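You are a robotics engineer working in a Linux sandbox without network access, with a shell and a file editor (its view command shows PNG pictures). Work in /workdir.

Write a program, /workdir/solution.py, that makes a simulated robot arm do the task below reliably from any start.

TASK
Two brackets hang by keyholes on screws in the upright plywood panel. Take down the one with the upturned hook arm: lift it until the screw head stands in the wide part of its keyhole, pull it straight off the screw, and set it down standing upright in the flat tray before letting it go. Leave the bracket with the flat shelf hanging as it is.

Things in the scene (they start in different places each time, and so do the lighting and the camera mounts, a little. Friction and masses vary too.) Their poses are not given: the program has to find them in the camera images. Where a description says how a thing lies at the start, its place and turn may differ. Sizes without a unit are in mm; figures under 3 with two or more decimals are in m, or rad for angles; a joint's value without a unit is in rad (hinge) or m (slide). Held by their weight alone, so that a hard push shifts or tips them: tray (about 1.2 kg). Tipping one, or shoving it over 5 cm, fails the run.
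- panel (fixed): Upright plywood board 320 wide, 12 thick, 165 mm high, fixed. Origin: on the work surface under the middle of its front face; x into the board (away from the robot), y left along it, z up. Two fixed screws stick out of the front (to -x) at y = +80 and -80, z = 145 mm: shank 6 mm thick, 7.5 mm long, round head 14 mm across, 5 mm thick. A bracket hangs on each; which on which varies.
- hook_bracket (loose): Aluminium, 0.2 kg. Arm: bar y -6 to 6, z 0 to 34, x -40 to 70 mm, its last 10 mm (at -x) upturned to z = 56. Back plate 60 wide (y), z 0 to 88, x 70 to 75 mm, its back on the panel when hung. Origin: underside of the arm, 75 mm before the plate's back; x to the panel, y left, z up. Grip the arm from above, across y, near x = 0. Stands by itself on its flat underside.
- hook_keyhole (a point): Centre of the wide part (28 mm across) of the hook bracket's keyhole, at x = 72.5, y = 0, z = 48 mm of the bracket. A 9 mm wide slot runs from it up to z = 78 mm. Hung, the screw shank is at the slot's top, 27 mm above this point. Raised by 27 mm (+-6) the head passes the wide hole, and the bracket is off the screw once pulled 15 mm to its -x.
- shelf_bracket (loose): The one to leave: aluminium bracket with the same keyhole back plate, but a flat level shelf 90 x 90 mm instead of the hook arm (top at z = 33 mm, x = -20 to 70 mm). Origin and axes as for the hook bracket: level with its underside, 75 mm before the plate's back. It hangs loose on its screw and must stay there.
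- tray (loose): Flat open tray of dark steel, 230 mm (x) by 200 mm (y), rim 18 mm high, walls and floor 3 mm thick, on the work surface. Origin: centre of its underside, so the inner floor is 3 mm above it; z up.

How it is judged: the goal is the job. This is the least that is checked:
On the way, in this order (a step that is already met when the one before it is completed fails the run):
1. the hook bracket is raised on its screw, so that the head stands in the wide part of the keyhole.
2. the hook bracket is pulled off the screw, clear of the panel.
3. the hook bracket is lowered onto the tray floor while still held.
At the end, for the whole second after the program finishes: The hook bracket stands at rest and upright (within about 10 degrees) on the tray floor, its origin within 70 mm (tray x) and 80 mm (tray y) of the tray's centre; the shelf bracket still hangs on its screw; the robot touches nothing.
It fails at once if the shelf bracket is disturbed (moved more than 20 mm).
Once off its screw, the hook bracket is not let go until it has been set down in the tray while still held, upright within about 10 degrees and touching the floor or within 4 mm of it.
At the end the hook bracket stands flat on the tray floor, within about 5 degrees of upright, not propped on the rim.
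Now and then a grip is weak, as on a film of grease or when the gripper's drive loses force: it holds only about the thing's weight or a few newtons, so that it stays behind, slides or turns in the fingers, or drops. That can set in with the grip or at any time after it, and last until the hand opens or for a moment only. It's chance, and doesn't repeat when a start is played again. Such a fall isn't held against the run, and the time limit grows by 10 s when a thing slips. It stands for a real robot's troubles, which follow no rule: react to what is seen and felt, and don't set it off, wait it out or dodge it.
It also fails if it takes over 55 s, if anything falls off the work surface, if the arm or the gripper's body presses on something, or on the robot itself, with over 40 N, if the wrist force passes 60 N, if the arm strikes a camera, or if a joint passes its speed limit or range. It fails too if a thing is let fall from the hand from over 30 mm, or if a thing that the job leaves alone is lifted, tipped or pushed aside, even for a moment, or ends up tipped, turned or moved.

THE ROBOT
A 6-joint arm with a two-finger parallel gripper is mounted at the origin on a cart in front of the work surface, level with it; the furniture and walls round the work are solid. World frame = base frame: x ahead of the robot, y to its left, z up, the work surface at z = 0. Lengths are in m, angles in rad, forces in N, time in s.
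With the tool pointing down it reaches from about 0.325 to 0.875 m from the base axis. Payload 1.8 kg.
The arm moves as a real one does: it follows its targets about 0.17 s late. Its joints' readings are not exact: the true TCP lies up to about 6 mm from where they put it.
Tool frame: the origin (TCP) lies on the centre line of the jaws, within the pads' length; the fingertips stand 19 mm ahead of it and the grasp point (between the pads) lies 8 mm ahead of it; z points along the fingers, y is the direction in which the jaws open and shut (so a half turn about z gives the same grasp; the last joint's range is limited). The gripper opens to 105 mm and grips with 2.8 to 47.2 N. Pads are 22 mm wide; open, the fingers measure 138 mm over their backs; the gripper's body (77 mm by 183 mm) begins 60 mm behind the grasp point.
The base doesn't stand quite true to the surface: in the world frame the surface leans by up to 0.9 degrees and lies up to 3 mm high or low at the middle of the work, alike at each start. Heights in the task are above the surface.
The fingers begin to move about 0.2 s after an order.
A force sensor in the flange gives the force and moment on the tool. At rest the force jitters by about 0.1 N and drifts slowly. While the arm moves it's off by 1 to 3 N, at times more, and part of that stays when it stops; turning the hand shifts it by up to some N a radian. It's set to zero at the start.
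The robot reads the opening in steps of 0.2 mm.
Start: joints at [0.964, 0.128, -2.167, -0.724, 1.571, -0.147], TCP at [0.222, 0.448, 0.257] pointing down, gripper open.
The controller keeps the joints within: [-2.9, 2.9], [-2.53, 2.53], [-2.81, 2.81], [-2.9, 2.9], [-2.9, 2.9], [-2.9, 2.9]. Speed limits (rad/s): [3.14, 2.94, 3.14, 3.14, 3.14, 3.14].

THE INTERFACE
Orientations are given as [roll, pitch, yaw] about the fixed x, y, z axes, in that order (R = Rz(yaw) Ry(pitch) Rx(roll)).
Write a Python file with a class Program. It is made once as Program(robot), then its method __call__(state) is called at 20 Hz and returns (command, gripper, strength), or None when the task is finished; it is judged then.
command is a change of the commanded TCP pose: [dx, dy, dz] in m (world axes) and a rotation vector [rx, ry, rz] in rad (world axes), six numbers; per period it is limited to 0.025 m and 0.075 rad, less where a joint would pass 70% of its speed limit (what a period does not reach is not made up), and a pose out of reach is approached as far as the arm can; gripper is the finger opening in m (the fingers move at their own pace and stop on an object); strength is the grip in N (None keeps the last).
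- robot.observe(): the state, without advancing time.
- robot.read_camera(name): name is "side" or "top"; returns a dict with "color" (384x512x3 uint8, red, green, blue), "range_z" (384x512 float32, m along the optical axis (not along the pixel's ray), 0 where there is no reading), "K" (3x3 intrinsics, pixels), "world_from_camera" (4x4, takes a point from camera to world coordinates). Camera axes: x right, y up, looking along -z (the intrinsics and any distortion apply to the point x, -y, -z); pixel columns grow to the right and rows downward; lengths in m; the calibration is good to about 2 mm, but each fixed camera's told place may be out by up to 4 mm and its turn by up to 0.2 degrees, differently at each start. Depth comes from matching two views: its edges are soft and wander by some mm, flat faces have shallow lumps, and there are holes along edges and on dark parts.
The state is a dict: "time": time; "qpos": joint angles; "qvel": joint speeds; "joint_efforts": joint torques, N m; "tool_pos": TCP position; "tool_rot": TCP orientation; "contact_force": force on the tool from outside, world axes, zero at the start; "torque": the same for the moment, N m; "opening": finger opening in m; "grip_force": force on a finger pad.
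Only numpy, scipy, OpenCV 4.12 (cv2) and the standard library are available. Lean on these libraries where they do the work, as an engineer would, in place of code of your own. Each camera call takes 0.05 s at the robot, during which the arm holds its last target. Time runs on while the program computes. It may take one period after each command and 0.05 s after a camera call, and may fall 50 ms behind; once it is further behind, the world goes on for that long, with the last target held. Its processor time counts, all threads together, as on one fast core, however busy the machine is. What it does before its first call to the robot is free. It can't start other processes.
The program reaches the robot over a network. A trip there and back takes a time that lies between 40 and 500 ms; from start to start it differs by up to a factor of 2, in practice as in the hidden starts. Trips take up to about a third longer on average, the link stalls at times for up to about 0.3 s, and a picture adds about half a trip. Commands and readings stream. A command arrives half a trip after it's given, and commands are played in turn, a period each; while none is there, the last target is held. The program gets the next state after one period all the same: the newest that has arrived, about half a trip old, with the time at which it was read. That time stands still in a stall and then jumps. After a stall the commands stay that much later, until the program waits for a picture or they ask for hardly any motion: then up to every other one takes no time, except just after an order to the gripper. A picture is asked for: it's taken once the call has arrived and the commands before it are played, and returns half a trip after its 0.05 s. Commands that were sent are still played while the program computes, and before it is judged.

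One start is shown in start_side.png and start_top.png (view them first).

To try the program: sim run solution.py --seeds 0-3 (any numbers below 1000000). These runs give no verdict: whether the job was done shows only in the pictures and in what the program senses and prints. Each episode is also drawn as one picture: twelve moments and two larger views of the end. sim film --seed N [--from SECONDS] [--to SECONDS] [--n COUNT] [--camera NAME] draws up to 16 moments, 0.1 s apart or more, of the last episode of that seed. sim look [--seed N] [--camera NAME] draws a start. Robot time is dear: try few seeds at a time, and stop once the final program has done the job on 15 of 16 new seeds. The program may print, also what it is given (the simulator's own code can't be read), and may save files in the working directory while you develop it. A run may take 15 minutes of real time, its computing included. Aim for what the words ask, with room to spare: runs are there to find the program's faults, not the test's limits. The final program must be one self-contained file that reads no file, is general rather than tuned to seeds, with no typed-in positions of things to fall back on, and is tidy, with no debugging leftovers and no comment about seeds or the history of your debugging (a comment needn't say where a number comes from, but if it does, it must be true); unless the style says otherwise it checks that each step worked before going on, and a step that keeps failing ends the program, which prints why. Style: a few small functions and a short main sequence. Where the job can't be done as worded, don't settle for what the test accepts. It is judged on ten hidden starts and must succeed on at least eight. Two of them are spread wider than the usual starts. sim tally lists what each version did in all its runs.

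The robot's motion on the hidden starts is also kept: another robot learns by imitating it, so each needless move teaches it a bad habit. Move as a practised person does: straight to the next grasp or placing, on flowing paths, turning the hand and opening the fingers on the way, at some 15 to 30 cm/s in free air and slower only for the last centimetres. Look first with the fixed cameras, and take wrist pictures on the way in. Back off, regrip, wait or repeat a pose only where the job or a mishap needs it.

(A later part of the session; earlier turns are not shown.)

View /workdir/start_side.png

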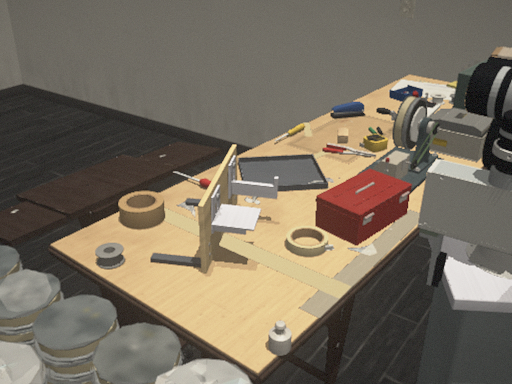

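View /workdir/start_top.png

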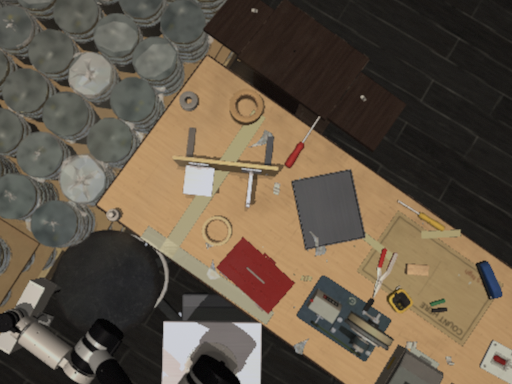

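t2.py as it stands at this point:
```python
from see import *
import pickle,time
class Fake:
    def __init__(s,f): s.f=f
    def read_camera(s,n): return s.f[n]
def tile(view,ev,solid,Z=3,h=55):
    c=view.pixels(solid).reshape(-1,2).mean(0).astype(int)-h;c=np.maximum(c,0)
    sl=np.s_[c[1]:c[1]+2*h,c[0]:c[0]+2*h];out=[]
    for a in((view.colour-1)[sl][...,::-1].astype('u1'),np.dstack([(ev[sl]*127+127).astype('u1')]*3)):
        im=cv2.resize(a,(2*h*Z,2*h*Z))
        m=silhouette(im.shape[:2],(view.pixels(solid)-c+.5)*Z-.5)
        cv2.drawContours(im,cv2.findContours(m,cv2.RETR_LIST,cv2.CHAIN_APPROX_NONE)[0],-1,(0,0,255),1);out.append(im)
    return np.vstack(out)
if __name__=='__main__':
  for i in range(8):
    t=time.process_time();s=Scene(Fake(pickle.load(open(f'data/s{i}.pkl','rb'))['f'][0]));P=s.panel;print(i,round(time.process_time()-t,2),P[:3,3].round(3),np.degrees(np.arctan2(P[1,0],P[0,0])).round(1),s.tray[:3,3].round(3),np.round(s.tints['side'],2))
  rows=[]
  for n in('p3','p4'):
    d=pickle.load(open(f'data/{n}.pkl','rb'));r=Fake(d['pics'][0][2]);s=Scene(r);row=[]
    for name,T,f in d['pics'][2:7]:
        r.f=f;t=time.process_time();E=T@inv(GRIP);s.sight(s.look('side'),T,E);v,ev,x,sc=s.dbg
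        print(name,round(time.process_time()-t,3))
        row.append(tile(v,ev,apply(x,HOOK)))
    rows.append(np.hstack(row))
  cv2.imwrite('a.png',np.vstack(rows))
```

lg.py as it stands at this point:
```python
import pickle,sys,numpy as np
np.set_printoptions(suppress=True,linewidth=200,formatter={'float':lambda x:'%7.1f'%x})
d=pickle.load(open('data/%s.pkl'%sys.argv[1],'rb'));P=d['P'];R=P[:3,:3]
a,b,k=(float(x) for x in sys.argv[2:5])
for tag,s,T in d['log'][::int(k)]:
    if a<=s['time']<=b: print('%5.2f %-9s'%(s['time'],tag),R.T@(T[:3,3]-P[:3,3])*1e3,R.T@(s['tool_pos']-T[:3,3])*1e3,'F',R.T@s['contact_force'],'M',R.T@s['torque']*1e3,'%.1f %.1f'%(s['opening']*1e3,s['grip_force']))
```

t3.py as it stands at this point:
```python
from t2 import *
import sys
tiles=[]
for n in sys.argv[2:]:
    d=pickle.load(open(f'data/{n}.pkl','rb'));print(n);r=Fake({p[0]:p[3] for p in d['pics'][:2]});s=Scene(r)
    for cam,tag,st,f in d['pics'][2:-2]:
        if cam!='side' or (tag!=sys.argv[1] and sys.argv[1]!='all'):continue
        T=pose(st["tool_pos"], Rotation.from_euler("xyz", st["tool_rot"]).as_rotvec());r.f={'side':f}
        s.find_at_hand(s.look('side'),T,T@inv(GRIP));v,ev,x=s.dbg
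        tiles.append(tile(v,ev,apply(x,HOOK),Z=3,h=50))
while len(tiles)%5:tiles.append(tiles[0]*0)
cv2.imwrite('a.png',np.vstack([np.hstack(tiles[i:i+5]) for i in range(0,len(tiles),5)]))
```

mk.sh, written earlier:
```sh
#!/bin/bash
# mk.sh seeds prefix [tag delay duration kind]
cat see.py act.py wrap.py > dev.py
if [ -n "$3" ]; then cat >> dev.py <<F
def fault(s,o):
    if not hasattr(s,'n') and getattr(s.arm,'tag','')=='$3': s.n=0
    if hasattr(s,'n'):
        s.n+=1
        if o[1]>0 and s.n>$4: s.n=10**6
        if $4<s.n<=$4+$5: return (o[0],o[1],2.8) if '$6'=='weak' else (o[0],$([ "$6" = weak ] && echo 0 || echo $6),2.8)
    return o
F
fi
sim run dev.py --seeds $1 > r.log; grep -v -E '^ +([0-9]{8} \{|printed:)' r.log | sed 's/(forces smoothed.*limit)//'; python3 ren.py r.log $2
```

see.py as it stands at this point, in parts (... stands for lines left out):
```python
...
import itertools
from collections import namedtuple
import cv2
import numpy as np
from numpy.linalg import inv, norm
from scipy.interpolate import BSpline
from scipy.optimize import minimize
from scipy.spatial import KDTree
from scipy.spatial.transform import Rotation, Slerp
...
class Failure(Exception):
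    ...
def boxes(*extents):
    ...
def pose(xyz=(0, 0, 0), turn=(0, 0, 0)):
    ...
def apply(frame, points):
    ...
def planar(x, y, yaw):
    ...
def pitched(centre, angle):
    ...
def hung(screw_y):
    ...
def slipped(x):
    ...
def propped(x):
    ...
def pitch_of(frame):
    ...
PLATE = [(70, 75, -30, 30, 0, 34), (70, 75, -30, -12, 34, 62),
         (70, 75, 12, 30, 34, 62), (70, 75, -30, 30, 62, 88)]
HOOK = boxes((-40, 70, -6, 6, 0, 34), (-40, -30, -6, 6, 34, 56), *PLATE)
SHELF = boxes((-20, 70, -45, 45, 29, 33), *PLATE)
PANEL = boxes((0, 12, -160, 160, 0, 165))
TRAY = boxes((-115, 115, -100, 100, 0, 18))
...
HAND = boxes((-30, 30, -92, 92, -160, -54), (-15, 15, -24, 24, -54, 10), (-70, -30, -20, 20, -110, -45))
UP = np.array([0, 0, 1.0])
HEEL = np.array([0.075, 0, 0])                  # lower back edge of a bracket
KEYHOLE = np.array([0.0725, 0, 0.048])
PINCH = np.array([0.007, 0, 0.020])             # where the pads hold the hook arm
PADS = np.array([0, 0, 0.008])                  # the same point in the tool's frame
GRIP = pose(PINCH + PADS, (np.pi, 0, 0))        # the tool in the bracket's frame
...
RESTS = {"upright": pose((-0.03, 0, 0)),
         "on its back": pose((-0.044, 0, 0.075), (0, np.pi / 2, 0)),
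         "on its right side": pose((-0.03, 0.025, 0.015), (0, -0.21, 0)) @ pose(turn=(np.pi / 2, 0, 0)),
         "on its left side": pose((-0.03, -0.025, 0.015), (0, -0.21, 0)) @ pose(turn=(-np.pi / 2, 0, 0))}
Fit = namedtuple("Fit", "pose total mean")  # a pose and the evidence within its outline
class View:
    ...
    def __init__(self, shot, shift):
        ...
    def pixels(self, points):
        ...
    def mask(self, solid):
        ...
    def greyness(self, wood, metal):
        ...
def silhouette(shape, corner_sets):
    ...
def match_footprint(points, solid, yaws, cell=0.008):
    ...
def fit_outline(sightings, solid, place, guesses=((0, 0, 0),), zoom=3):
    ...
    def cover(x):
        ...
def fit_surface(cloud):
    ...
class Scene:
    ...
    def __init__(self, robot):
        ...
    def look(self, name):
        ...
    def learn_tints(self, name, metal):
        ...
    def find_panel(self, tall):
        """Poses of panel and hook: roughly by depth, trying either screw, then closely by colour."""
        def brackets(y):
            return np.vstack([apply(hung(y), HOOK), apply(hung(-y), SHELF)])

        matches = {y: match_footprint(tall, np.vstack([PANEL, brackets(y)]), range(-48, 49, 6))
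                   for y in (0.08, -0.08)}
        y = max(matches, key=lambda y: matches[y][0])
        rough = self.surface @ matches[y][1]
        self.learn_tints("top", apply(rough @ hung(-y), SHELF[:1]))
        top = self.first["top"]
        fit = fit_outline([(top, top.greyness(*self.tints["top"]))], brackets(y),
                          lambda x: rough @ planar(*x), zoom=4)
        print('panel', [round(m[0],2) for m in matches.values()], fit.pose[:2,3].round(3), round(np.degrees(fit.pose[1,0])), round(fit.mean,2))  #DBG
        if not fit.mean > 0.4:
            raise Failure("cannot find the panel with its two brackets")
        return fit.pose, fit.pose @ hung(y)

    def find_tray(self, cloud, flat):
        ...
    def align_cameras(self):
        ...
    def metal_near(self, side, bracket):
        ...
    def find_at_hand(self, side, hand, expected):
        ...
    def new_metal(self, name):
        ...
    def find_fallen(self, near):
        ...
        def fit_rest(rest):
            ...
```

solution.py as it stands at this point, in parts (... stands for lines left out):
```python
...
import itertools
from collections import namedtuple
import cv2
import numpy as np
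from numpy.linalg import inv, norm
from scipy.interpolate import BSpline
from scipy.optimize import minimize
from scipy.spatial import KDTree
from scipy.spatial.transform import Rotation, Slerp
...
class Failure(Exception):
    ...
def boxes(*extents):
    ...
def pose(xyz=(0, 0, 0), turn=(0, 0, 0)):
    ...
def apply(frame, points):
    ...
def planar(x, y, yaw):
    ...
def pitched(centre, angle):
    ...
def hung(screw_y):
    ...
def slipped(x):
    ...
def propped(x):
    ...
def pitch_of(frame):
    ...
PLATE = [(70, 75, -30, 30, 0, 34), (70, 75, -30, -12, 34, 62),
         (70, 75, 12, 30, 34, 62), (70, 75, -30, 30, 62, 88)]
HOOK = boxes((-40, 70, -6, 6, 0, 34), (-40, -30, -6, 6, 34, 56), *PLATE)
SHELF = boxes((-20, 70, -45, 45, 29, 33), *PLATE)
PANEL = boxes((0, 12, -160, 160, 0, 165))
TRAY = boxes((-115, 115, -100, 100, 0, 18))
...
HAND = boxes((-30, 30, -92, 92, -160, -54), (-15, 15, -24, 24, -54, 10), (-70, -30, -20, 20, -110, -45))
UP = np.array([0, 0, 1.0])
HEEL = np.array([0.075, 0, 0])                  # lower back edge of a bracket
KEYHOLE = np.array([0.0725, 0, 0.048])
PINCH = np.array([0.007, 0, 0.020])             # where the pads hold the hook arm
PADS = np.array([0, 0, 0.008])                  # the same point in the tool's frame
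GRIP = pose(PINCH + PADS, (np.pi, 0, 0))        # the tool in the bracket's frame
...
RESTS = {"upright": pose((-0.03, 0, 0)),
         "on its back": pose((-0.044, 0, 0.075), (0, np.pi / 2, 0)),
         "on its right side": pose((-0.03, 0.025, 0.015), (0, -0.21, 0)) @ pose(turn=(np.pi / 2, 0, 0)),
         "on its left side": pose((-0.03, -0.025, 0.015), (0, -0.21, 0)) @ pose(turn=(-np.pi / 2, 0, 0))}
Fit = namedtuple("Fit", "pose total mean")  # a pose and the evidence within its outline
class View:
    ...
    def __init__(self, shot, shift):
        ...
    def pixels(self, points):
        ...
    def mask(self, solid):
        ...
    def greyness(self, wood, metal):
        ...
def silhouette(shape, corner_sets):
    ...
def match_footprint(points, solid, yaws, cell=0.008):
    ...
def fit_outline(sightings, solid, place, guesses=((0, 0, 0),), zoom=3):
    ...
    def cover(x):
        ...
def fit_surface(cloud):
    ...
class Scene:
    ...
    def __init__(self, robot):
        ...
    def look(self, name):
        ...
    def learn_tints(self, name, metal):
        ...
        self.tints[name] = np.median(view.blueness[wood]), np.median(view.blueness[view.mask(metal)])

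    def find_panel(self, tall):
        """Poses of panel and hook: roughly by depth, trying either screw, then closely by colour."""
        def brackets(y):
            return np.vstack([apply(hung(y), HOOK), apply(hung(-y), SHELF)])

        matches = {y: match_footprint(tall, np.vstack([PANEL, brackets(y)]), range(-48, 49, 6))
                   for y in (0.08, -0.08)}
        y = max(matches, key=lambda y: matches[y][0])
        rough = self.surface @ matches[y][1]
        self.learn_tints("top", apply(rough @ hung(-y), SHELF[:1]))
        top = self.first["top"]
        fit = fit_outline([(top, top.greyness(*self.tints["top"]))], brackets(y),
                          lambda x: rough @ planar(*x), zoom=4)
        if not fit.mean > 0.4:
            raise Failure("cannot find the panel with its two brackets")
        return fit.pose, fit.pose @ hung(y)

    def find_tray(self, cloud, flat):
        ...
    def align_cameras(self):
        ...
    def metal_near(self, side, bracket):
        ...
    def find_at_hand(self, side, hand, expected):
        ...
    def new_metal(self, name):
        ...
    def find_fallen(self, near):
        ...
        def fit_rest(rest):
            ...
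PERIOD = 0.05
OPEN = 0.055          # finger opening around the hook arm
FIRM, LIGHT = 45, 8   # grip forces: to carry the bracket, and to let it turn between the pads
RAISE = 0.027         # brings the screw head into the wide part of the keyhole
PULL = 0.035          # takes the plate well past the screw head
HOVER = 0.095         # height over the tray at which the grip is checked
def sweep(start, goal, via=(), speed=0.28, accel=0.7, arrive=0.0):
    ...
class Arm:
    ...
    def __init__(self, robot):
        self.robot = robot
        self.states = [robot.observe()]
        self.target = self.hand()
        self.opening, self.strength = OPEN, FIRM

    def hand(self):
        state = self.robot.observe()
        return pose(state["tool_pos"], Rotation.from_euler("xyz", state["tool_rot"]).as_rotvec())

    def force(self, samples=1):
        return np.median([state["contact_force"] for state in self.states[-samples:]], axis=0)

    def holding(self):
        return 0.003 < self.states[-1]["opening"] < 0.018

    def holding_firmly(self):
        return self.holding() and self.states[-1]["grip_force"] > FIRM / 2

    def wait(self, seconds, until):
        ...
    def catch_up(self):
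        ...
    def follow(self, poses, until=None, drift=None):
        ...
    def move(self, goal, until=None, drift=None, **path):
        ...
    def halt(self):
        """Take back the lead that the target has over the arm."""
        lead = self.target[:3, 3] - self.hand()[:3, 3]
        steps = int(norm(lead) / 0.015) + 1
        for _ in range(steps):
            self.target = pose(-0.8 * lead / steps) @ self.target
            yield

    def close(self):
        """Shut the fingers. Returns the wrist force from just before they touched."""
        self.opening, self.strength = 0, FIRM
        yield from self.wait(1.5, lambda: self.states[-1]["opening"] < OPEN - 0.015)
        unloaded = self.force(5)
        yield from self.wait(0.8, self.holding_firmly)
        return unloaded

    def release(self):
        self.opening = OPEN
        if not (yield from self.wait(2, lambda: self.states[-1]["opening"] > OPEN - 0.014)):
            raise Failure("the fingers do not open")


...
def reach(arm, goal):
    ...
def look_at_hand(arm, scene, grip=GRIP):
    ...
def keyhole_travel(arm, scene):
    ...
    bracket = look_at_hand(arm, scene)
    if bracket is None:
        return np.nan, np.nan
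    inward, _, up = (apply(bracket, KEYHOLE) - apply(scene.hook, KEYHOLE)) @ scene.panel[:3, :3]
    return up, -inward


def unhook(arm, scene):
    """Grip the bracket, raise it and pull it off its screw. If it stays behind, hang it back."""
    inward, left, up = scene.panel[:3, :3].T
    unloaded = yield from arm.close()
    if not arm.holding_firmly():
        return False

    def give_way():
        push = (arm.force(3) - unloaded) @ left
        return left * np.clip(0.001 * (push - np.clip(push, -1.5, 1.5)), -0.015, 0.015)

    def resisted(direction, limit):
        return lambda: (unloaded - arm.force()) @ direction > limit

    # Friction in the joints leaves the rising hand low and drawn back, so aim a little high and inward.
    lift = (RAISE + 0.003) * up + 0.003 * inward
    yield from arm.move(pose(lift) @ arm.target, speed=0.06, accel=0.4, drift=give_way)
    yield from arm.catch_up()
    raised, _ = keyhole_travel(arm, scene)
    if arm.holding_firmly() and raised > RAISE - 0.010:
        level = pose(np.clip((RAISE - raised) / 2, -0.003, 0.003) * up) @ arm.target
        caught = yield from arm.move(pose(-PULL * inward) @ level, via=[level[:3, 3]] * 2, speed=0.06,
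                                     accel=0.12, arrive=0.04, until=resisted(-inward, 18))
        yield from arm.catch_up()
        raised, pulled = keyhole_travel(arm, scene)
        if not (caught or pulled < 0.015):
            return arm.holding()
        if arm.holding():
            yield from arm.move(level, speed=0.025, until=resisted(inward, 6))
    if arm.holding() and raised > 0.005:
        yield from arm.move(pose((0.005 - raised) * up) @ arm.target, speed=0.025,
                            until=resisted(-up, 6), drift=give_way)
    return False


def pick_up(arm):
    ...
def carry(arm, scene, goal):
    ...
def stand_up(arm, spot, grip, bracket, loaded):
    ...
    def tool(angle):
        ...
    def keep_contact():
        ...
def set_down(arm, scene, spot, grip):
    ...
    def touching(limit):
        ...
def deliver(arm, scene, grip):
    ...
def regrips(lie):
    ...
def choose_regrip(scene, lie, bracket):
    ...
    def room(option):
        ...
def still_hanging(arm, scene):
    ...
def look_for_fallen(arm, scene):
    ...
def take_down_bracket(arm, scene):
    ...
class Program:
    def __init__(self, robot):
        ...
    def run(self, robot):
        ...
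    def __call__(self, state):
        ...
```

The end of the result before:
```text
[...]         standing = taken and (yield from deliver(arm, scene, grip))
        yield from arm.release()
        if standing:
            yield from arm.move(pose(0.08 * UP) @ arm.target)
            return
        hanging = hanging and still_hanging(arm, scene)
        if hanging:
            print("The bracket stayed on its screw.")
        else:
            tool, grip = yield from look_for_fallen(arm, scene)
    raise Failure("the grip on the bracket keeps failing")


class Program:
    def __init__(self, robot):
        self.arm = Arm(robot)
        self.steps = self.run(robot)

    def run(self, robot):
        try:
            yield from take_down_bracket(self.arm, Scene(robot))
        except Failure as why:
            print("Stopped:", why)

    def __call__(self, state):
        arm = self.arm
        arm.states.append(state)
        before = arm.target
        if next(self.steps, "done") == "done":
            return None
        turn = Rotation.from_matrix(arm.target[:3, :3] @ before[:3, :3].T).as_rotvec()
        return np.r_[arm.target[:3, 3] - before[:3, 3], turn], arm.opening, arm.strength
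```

```bash
cd /workdir; python3 - <<'E'
def rep(s,a,b):
    assert a in s,a
    return s.replace(a,b)
s=open('see.py').read()
a=s.index("        matches = {y:");b=s.index('        self.learn_tints("top"')
s=s[:a]+'''        def filled(y):
            parts = apply(matches[y], PANEL), apply(matches[y] @ hung(-y), SHELF)
            return min(1 - np.mean(top.cloud[top.mask(part), 2] < 0.05) for part in parts)

        top, yaws = self.first["top"], range(-48, 49, 6)
        matches = {y: self.surface @ match_footprint(tall, np.vstack([PANEL, brackets(y)]), yaws)[1]
                   for y in (0.08, -0.08)}
        y = max(matches, key=filled)
        rough = matches[y]
'''+s[b:]
s=rep(s,'''SHELF[:1]))
        top = self.first["top"]
''','SHELF[:1]))\n')
s=rep(s,"[round(m[0],2) for m in matches.values()]","[round(float(filled(m)),2) for m in matches]")
open('see.py','w').write(s)
s=open('act.py').read()
s=rep(s,'''        self.opening, self.strength = OPEN, FIRM
''','''        self.opening, self.strength = OPEN, FIRM
        self.unloaded = np.zeros(3)
''')
a=s.index("    def close(self)");b=s.index("    def release")
s=s[:a]+'''    def close(self):
        """Shut the fingers, noting the wrist force just before they touch. True on a firm grip."""
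        self.opening, self.strength = 0, FIRM
        yield from self.wait(1.5, lambda: self.states[-1]["opening"] < OPEN - 0.015)
        self.unloaded = self.force(5)
        return (yield from self.wait(0.8, self.holding_firmly))

'''+s[b:]
s=rep(s,"    def holding(self):",'''    def resisted(self, direction, limit):
        """A test for a force of over limit against motion in that direction."""
        return lambda: (self.unloaded - self.force()) @ direction > limit

    def giving_way(self, axis):
        """A drift along the axis that relieves a push of over 1.5 N."""
        def drift():
            push = (self.force(3) - self.unloaded) @ axis
            return axis * np.clip(0.001 * (push - np.clip(push, -1.5, 1.5)), -0.015, 0.015)
        return drift

    def holding(self):''')
a=s.index("def unhook");b=s.index("def carry")
s=s[:a]+'''def raise_on_screw(arm, scene):
    """Lift the keyhole's wide part to the screw head. Returns the rise that is seen."""
    inward, left, up = scene.panel[:3, :3].T
    # The rising hand lags low and away from the panel, so aim a little high and inward.
    lift = (RAISE + 0.003) * up + 0.003 * inward
    arm.tag='lift'  #DBG
    yield from arm.move(pose(lift) @ arm.target, speed=0.06, accel=0.4, drift=arm.giving_way(left))
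    yield from arm.catch_up()
    return keyhole_travel(arm, scene)[0]


def pull_off(arm, scene, raised):
    """Trim the height and draw the bracket off the screw. If it catches, go back and return False."""
    inward, _, up = scene.panel[:3, :3].T
    level = pose(np.clip((RAISE - raised) / 2, -0.003, 0.003) * up) @ arm.target
    arm.tag='pull'  #DBG
    caught = yield from arm.move(pose(-PULL * inward) @ level, via=[level[:3, 3]] * 2, speed=0.06,
                                 accel=0.12, arrive=0.04, until=arm.resisted(-inward, 18))
    yield from arm.catch_up()
    caught = caught or keyhole_travel(arm, scene)[1] < 0.015
    if caught and arm.holding():
        arm.tag='back'  #DBG
        yield from arm.move(level, speed=0.025, until=arm.resisted(inward, 6))
    return not caught


def hang_back(arm, scene):
    """Lower a bracket that is still on its screw, so that it can be let go."""
    _, left, up = scene.panel[:3, :3].T
    arm.tag='rehang'  #DBG
    raised, _ = keyhole_travel(arm, scene)
    if arm.holding() and raised > 0.008:
        yield from arm.move(pose((0.005 - raised) * up) @ arm.target, speed=0.025,
                            until=arm.resisted(-up, 6), drift=arm.giving_way(left))


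def unhook(arm, scene):
    """Grip the hanging bracket, raise it and pull it off. True if it is in the hand afterwards."""
    arm.tag='close'  #DBG
    if not (yield from arm.close()):
        return False
    raised = yield from raise_on_screw(arm, scene)
    if arm.holding_firmly() and raised > RAISE - 0.010 and (yield from pull_off(arm, scene, raised)):
        return arm.holding()
    yield from hang_back(arm, scene)
    return False


def pick_up(arm):
    """Grip the fallen bracket and lift it clear."""
    arm.tag='pickup'  #DBG
    if not (yield from arm.close()):
        return False
    yield from arm.move(pose(0.09 * UP) @ arm.target, arrive=0.1)
    return arm.holding()


'''+s[b:]
open('act.py','w').write(s)
E
cat see.py act.py | grep -v '#DBG' > solution.py
cat > t5.py <<'E'
from t2 import *
import glob,io,contextlib
for n in sorted(glob.glob('data/s?.pkl')+glob.glob('data/[qrw][0-9]*.pkl')):
    d=pickle.load(open(n,'rb'));o=io.StringIO()
    with contextlib.redirect_stdout(o): Scene(Fake(d['f'][1] if 'f' in d else {p[0]:p[3] for p in d['pics'][:2]}))
    print(n,o.getvalue().replace('\n',' | '))
E
python3 t5.py; sim run solution.py --seeds 100-107 | tee f1.log | sed 's/(forces smoothed.*limit)//'
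```

```text
data/q10.pkl panel [0.93, 0.48] [0.611 0.029] -5 0.84 | tray 0.95 [ 0.466 -0.35 ] | gap [-0.5  0.1 -1.1] 0.79 | 
data/q11.pkl panel [0.94, 0.44] [ 0.566 -0.016] -11 0.88 | tray 0.92 [ 0.482 -0.327] | gap [13.  -2.5  2. ] 0.76 | 
data/q12.pkl panel [0.64, 0.91] [ 0.663 -0.006] -7 0.88 | tray 0.94 [ 0.578 -0.33 ] | gap [-0.4 -0.   4. ] 0.75 | 
data/q5.pkl panel [0.67, 0.87] [ 0.69  -0.035] -9 0.79 | tray 0.94 [ 0.482 -0.375] | gap [ 0.4 -0.1  1.5] 0.7 | 
data/q6.pkl panel [0.86, 0.47] [ 0.628 -0.008] -1 0.79 | tray 0.93 [ 0.546 -0.309] | gap [-2.2  0.   0.9] 0.8 | 
data/q8.pkl panel [0.94, 0.49] [0.591 0.055] 6 0.77 | tray 0.92 [ 0.522 -0.303] | gap [-1.7 -0.3 10. ] 0.73 | 
data/q9.pkl panel [0.92, 0.48] [0.614 0.079] -7 0.68 | tray 0.93 [ 0.562 -0.381] | gap [-4.3  0.6 -3.5] 0.72 | 
data/r14.pkl panel [0.67, 0.9] [0.631 0.113] 10 0.9 | tray 0.93 [ 0.586 -0.33 ] | gap [3.4 0.5 5. ] 0.59 | 
data/r15.pkl panel [0.9, 0.45] [0.549 0.042] -10 0.78 | tray 0.91 [ 0.466 -0.41 ] | gap [-2.3  0.4  2. ] 0.78 | 
data/r16.pkl panel [0.64, 0.89] [0.671 0.029] 7 0.8 | tray 0.93 [ 0.522 -0.412] | gap [3.4 0.4 3. ] 0.66 | 
data/r17.pkl panel [0.65, 0.84] [0.598 0.026] -7 0.83 | tray 0.92 [ 0.522 -0.311] | gap [-0.  -0.1  9.1] 0.8 | 
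data/r18.pkl panel [0.49, 0.82] [0.56 0.11] 1 0.91 | tray 0.96 [ 0.626 -0.244] | gap [-1.2 -0.1  3.3] 0.76 | 
data/r19.pkl panel [0.48, 0.91] [0.578 0.124] -11 0.88 | tray 0.9 [ 0.49  -0.303] | gap [ 2.7 -0.5  2.3] 0.72 | 
data/r20.pkl panel [0.95, 0.47] [ 0.552 -0.037] 5 0.88 | tray 0.93 [ 0.458 -0.355] | gap [5.4 0.4 3.3] 0.67 | 
data/r21.pkl panel [0.86, 0.46] [0.598 0.085] -10 0.82 | tray 0.93 [ 0.466 -0.388] | gap [-9.9  1.6  4.1] 0.75 | 
data/r22.pkl panel [0.64, 0.81] [0.512 0.108] 2 0.85 | tray 0.92 [ 0.498 -0.319] | gap [-1.1 -0.1  2.3] 0.73 | 
data/r23.pkl panel [0.48, 0.84] [ 0.604 -0.014] -9 0.91 | tray 0.93 [ 0.498 -0.382] | gap [-1.1  0.2  0.9] 0.83 | 
data/r8.pkl panel [0.94, 0.49] [0.591 0.055] 6 0.77 | tray 0.92 [ 0.522 -0.303] | gap [-1.7 -0.3 10. ] 0.73 | 
data/s0.pkl panel [0.48, 0.95] [0.635 0.006] -11 0.9 | tray 0.92 [ 0.53  -0.363] | gap [-4.8  1.  -3.1] 0.77 | 
data/s1.pkl panel [0.61, 0.83] [0.653 0.05 ] 8 0.9 | tray 0.91 [ 0.522 -0.387] | gap [1.8 0.2 6.6] 0.67 | 
data/s2.pkl panel [0.64, 0.89] [0.639 0.033] -9 0.89 | tray 0.93 [ 0.562 -0.297] | gap [ 0.6 -0.  -4.3] 0.8 | 
data/s3.pkl panel [0.53, 0.89] [0.516 0.076] 2 0.91 | tray 0.96 [ 0.61  -0.271] | gap [ 0.3 -0.   3.7] 0.72 | 
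data/s4.pkl panel [0.51, 0.88] [0.637 0.003] -10 0.81 | tray 0.93 [ 0.522 -0.38 ] | gap [ 5.7 -1.  -0.6] 0.73 | 
data/s5.pkl panel [0.66, 0.88] [ 0.691 -0.035] -9 0.79 | tray 0.94 [ 0.482 -0.376] | gap [ 0.3 -0.1  1.4] 0.72 | 
data/s6.pkl panel [0.86, 0.47] [ 0.628 -0.008] -1 0.79 | tray 0.92 [ 0.546 -0.306] | gap [-2.7  0.1  0.8] 0.77 | 
data/s7.pkl panel [0.65, 0.99] [0.556 0.071] -6 0.86 | tray 0.94 [ 0.578 -0.276] | gap [-2.2  0.2  3.4] 0.74 | 
data/w13.pkl panel [0.57, 0.92] [0.645 0.099] -5 0.9 | tray 0.99 [ 0.498 -0.419] | gap [-6.1  0.5  4.7] 0.73 | 
seed 100: ran (16.52 s, 0.31 s of it while the program computed)
  peaks : {'wrist_N': 15.46, 'joint_speed': 0.23}
  printed:
    The bracket stayed on its screw.
seed 101: ran (13.09 s, 0.34 s of it while the program computed)
  peaks : {'wrist_N': 13.58, 'joint_speed': 0.27}
seed 102: ran (12.42 s, 0.3 s of it while the program computed)
  peaks : {'wrist_N': 13.51, 'joint_speed': 0.21}
seed 103: ran (24.6 s, 0.38 s of it while the program computed)
  peaks : {'wrist_N': 37.55, 'joint_speed': 0.25}
  printed:
    The bracket stayed on its screw.
    The bracket stayed on its screw.
    The bracket stayed on its screw.
    The bracket stayed on its screw.
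    The bracket stayed on its screw.
    Stopped: the grip on the bracket keeps failing
seed 104: ran (12.35 s, 0.05 s of it while the program computed)
  peaks : {'wrist_N': 12.23, 'joint_speed': 0.23}
seed 105: ran (12.06 s, 0.1 s of it while the program computed)
  peaks : {'wrist_N': 13.63, 'joint_speed': 0.2}
seed 106: ran (12.83 s, 0.16 s of it while the program computed)
  peaks : {'wrist_N': 11.72, 'joint_speed': 0.2}
seed 107: ran (13.19 s, 0.19 s of it while the program computed)
  peaks : {'wrist_N': 14.88, 'joint_speed': 0.22}
seed 100 drawn, picture: /workdir/pics/film_50_100.png
seed 101 drawn, picture: /workdir/pics/film_50_101.png
seed 102 drawn, picture: /workdir/pics/film_50_102.png
seed 103 drawn, picture: /workdir/pics/film_50_103.png
seed 104 drawn, picture: /workdir/pics/film_50_104.png
seed 105 drawn, picture: /workdir/pics/film_50_105.png
seed 106 drawn, picture: /workdir/pics/film_50_106.png
seed 107 drawn, picture: /workdir/pics/film_50_107.png
8 run
```

```bash
cd /workdir; ./mk.sh 103 g; python3 lg.py g103 3 11 2; python3 t3.py all g103 >/dev/null
```

View /workdir/a.png

View /workdir/pics/film_50_103.png

```text
seed 103: ran (24.87 s, 0.88 s of it while the program computed)
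  peaks : {'wrist_N': 37.79, 'joint_speed': 0.25}
    panel [0.85, 0.67] [ 0.542 -0.032] 8 0.86
    tray 0.94 [ 0.514 -0.349]
    gap [-4.  -0.7  6.6] 0.57
    sight [-3.1 -6.8] 10.2 0.51
    keyhole 11.2 -4.4
    sight [-3.2 -6.8] 10.1 0.54
    keyhole 11.4 -4.3
    sight [-0.9 -1.3] -0.5 0.52
    The bracket stayed on its screw.
    sight [-2.2 -5.7] 9.5 0.51
    keyhole 13.2 -5.0
    sight [-2.5 -5.6] 9.4 0.5
    keyhole 13.4 -4.7
    sight [-0.2 -1.5] -1.0 0.52
    The bracket stayed on its screw.
    sight [-2.5 -5.1] 9.7 0.5
    keyhole 13.5 -4.7
    sight [-2.5 -5. ] 9.8 0.51
    keyhole 13.6 -4.8
    sight [-0.3 -1.4] -0.9 0.53
    The bracket stayed on its screw.
    sight [ -4.5 -31.4] 0.8 0.51
    keyhole -2.4 0.1
    sight [ -6.3 -34.8] 0.9 0.57
    keyhole -6.0 1.7
    sight [-0.9 -3.2] -0.4 0.58
    The bracket stayed on its screw.
    sight [-3.2 -7.5] 9.7 0.55
    keyhole 11.2 -4.2
    sight [-3.2 -7.3] 9.8 0.54
    keyhole 11.2 -4.2
    sight [-0.1 -1.3] -1.1 0.51
    The bracket stayed on its screw.
    Stopped: the grip on the bracket keeps failing
seed 103 drawn, picture: /workdir/pics/film_51_103.png
1 run
 3.07 close     [  -68.8    80.0    95.9] [    1.7     0.1    15.6] F [   -1.5    -1.4    -0.7] M [  -67.7    71.0   -71.2] 55.1 0.0
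 3.17 close     [  -68.8    80.0    95.9] [    1.6    -0.1     8.6] F [   -1.8    -2.0    -0.3] M [  -73.5    81.0   -77.2] 55.1 0.0
 3.27 close     [  -68.8    80.0    95.9] [    1.2     0.1     4.2] F [   -2.0    -1.6     0.3] M [  -96.6    81.2   -64.1] 55.1 0.0
 3.37 close     [  -68.8    80.0    95.9] [    1.1     0.2     2.9] F [   -1.7    -1.8    -0.0] M [  -87.0    90.1   -84.7] 51.9 0.0
 3.48 close     [  -68.8    80.0    95.9] [    1.1     0.2     2.6] F [   -1.6    -2.1     0.4] M [  -95.5    72.0   -91.0] 34.4 0.0
 3.58 close     [  -68.8    80.0    95.9] [    1.0     0.2     2.3] F [   -1.4    -2.5     0.8] M [ -240.4    27.6   -86.8] 15.5 0.3
 3.67 lift      [  -68.6    79.8    98.0] [    0.8     0.0     0.0] F [   -2.4    -7.2     2.2] M [ -797.7   178.6  -334.8] 12.7 42.1
 3.77 lift      [  -68.1    79.4   103.1] [    0.3     0.3    -5.2] F [   -1.9    -6.5     2.6] M [ -698.9    86.9  -305.7] 12.7 42.1
 3.87 lift      [  -67.6    79.0   108.8] [   -0.3     0.6   -10.9] F [   -2.0    -6.7     3.4] M [ -743.2    21.0  -298.5] 12.7 42.1
 3.98 lift      [  -67.0    78.7   114.4] [   -0.8     0.9   -16.5] F [   -2.1    -6.8     3.6] M [ -728.9    18.3  -300.8] 12.7 42.1
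 4.07 lift      [  -66.5    78.4   119.8] [   -2.0     1.5   -21.1] F [    3.6    -6.3     2.0] M [ -764.6  -837.1  -353.1] 12.7 42.1
 4.17 lift      [  -66.1    77.9   123.5] [   -4.2     2.1   -22.0] F [    0.9   -10.9    -3.7] M [-1229.8   -17.3  -621.3] 12.5 44.4
 4.28 lift      [  -65.9    77.0   125.5] [   -6.5     2.5   -19.8] F [    1.0   -15.8   -12.0] M [-2012.6   210.9  -651.7] 12.3 44.8
 4.38 lift      [  -65.8    76.4   125.9] [   -8.5     2.4   -16.7] F [   -2.6   -18.4   -18.0] M [-2419.3   974.3  -463.0] 12.3 44.7
 4.47 lift      [  -65.8    76.4   125.9] [   -9.8     1.9   -14.0] F [   -5.9   -20.2   -21.6] M [-2727.1  1481.9  -331.7] 12.3 44.8
 4.58 lift      [  -65.8    76.4   125.9] [  -10.8     1.4   -11.9] F [   -7.2   -19.0   -25.0] M [-2587.0  1778.1  -144.1] 12.3 44.7
 4.66 lift      [  -65.8    76.4   125.9] [  -11.1     1.0   -11.1] F [   -7.8   -17.4   -25.5] M [-2358.4  1803.1   -81.8] 12.1 44.7
 4.77 lift      [  -65.8    76.4   125.9] [  -11.2     0.9   -10.8] F [   -7.4   -17.1   -24.7] M [-2239.9  1702.5   -80.6] 12.1 44.7
 4.87 lift      [  -65.8    76.4   125.9] [  -11.2     0.8   -10.9] F [   -7.7   -16.8   -24.1] M [-2224.4  1692.2   -74.9] 12.1 44.7
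 4.97 lift      [  -65.8    76.4   125.9] [  -11.2     0.8   -10.9] F [   -7.0   -16.9   -24.1] M [-2203.1  1690.4   -88.4] 12.1 44.7
 5.07 lift      [  -65.8    76.4   125.9] [  -11.2     0.8   -10.9] F [   -7.4   -17.1   -24.2] M [-2219.1  1687.7   -96.5] 12.1 44.7
 5.17 rehang    [  -65.8    75.7   125.2] [  -11.2     1.5   -10.2] F [   -7.1   -16.9   -24.6] M [-2225.3  1679.6   -89.4] 12.1 44.7
 5.61 rehang    [  -65.8    74.4   123.0] [  -11.2     2.9    -8.0] F [   -7.3   -16.4   -24.1] M [-2236.7  1675.2   -80.6] 12.1 44.7
 5.61 rehang    [  -65.8    73.0   120.9] [  -11.2     4.2    -5.9] F [   -7.3   -16.4   -24.1] M [-2236.7  1675.2   -80.6] 12.1 44.7
 5.89 rehang    [  -65.8    71.7   119.5] [  -11.2     5.5    -4.5] F [   -7.2   -16.7   -24.3] M [-2214.5  1688.8   -79.5] 12.1 44.7
 6.00 release   [  -65.8    71.7   119.5] [  -11.2     5.5    -4.5] F [   -6.9   -16.8   -24.5] M [-2251.4  1702.7  -104.8] 12.1 44.7
 6.10 release   [  -65.8    71.7   119.5] [  -11.2     4.9    -4.4] F [   -6.4   -11.7   -22.4] M [-1404.4  1566.7    -1.4] 12.1 44.6
 6.20 release   [  -65.8    71.7   119.5] [  -11.0     4.2    -4.6] F [   -7.4    -7.1   -20.1] M [ -770.4  1637.3    46.6] 12.1 44.3
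 6.31 release   [  -65.8    71.7   119.5] [  -10.1     3.5    -5.6] F [   -9.1    -2.6   -13.4] M [ -187.1  1646.6   -29.0] 11.9 44.1
 6.40 release   [  -65.8    71.7   119.5] [   -9.6     3.3    -6.1] F [  -10.3    -0.9   -10.7] M [  110.8  1610.8   -29.1] 11.9 44.1
 6.51 release   [  -65.8    71.7   119.5] [   -5.4     2.3    -2.8] F [   -1.2    -1.5     0.7] M [  -62.0    57.0   -91.2] 20.9 0.0
 6.60 release   [  -65.8    71.7   119.5] [   -3.0     1.6    -1.3] F [   -2.3    -2.2    -0.3] M [  -91.0    75.7   -91.7] 37.2 0.0
 7.11 reach     [  -66.2    72.7   116.5] [    0.6    -0.6     3.7] F [   -1.7    -1.5    -0.1] M [  -70.2    86.2   -89.6] 55.1 0.0
 7.22 reach     [  -67.2    75.5   108.6] [    1.7    -3.4    11.6] F [   -1.8    -1.5    -0.2] M [  -74.1    80.1   -77.4] 55.1 0.0
 7.31 reach     [  -68.1    77.9   101.7] [    3.6    -6.0    19.3] F [   -1.9    -1.4     0.4] M [  -49.6    92.4   -74.4] 55.1 0.0
 7.41 reach     [  -68.6    79.4    97.4] [    5.9    -8.0    21.5] F [   -1.4    -1.8     0.4] M [  -61.8    91.5   -83.2] 55.1 0.0
 7.51 reach     [  -68.8    80.0    95.9] [    6.2    -8.3    15.8] F [   -2.0    -1.4     0.2] M [ -104.2    49.6   -68.3] 55.1 0.0
 7.60 close     [  -68.8    80.0    95.9] [    3.1    -5.4     7.3] F [   -1.8    -2.2    -0.3] M [  -99.5    63.4   -58.1] 55.1 0.0
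 7.71 close     [  -68.8    80.0    95.9] [    1.1    -2.3     1.7] F [   -1.9    -2.2    -0.6] M [  -79.4    78.3   -65.6] 55.1 0.0
 7.81 close     [  -68.8    80.0    95.9] [    0.7    -0.7     0.7] F [   -1.7    -1.9    -0.0] M [  -74.4    82.1   -77.3] 55.1 0.0
 7.91 close     [  -68.8    80.0    95.9] [    0.8    -0.1     1.0] F [   -1.7    -2.1    -0.0] M [  -84.3    88.8   -67.9] 47.2 0.0
 8.01 close     [  -68.8    80.0    95.9] [    0.7     0.3     1.0] F [   -1.8    -1.8    -0.1] M [  -63.0    98.4   -79.6] 29.7 0.0
 8.11 lift      [  -68.8    80.0    96.5] [    0.4    -0.0     0.4] F [   -6.6   -12.1     2.7] M [-1294.6   719.4  -507.3] 12.7 43.3
 8.21 lift      [  -68.4    79.5   100.3] [   -0.0     0.3    -3.5] F [   -4.1    -9.1     1.3] M [ -960.1   391.2  -486.0] 12.7 43.1
 8.32 lift      [  -67.8    78.9   106.0] [   -0.6     0.8    -9.1] F [   -3.9    -8.8     1.4] M [ -963.9   398.8  -480.4] 12.7 43.1
 8.41 lift      [  -67.3    78.4   111.6] [   -1.2     1.4   -14.5] F [   -4.5    -7.9    -0.5] M [ -929.6   500.6  -505.8] 12.7 43.1
 8.50 lift      [  -66.7    77.8   117.2] [   -2.8     2.2   -18.6] F [   -1.8    -9.3    -3.0] M [-1023.4   272.8  -584.9] 12.5 43.5
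 8.62 lift      [  -66.2    77.2   121.9] [   -4.7     3.0   -18.6] F [   -0.6   -12.9    -8.3] M [-1543.0   307.1  -710.0] 12.5 44.7
 8.71 lift      [  -66.0    76.1   124.7] [   -6.9     3.9   -17.9] F [    0.2   -20.3   -15.3] M [-2647.0   442.2  -644.8] 12.5 45.3
 8.81 lift      [  -65.8    74.6   125.9] [   -8.8     5.0   -15.8] F [   -3.6   -26.1   -23.8] M [-3679.4  1157.7  -502.6] 12.5 45.5
 8.91 lift      [  -65.8    74.6   125.9] [  -10.1     5.1   -13.2] F [   -4.0   -26.1   -29.3] M [-3579.7  1269.2  -306.4] 12.7 45.1
 9.01 lift      [  -65.8    74.6   125.9] [  -10.8     4.6   -11.6] F [   -6.0   -23.3   -28.9] M [-3111.6  1531.9  -187.3] 12.7 44.7
 9.12 lift      [  -65.8    74.6   125.9] [  -11.1     4.2   -10.9] F [   -5.5   -21.3   -31.0] M [-2774.1  1438.1   -67.4] 12.7 44.6
 9.22 lift      [  -65.8    74.6   125.9] [  -11.1     4.0   -10.9] F [   -5.1   -20.6   -29.9] M [-2787.7  1449.1  -106.9] 12.7 44.5
 9.31 lift      [  -65.8    74.6   125.9] [  -11.1     4.0   -10.9] F [   -5.1   -20.9   -29.5] M [-2774.9  1470.3  -112.1] 12.7 44.5
 9.42 lift      [  -65.8    74.6   125.9] [  -11.1     4.0   -10.9] F [   -5.6   -20.7   -29.4] M [-2793.9  1451.9  -111.6] 12.7 44.5
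 9.51 lift      [  -65.8    74.6   125.9] [  -11.1     4.0   -10.9] F [   -5.6   -21.1   -29.8] M [-2791.7  1456.5  -106.1] 12.7 44.5
 9.62 lift      [  -65.8    74.6   125.9] [  -11.1     4.0   -10.9] F [   -5.3   -20.7   -29.3] M [-2788.3  1457.8  -105.2] 12.7 44.5
10.08 rehang    [  -65.8    73.1   123.8] [  -11.1     5.5    -8.8] F [   -5.5   -20.8   -29.3] M [-2788.6  1464.2  -122.3] 12.7 44.5
10.18 rehang    [  -65.8    71.6   121.4] [  -11.1     7.0    -6.5] F [   -5.6   -20.6   -29.6] M [-2782.2  1458.0   -99.8] 12.7 44.5
10.29 rehang    [  -65.8    70.1   119.0] [  -11.1     8.2    -4.0] F [   -6.1   -16.4   -27.6] M [-2045.0  1566.1   -52.1] 12.7 44.4
10.38 rehang    [  -65.8    68.9   117.4] [  -11.0     8.9    -2.5] F [   -5.6   -12.9   -24.4] M [-1476.4  1401.1   -59.6] 12.5 44.4
10.48 release   [  -65.8    68.9   117.4] [  -10.1     7.9    -3.2] F [  -10.7    -9.3   -18.0] M [-1061.9  1942.2  -194.8] 12.3 43.8
10.59 release   [  -65.8    68.9   117.4] [   -8.9     7.0    -4.3] F [  -13.0    -4.6    -9.7] M [ -438.7  1915.5  -313.1] 12.3 43.2
10.69 release   [  -65.8    68.9   117.4] [   -8.1     6.3    -4.6] F [  -12.3    -4.4    -5.8] M [ -505.6  1619.3  -242.1] 11.9 43.9
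10.78 release   [  -65.8    68.9   117.4] [   -5.0     6.2    -2.2] F [   -2.6    -1.4     0.3] M [  -99.5    72.6   -87.4] 19.7 0.0
10.88 release   [  -65.8    68.9   117.4] [   -2.5     5.1    -0.7] F [   -1.3    -1.0    -0.0] M [  -64.4    69.7   -65.5] 37.2 0.0
```

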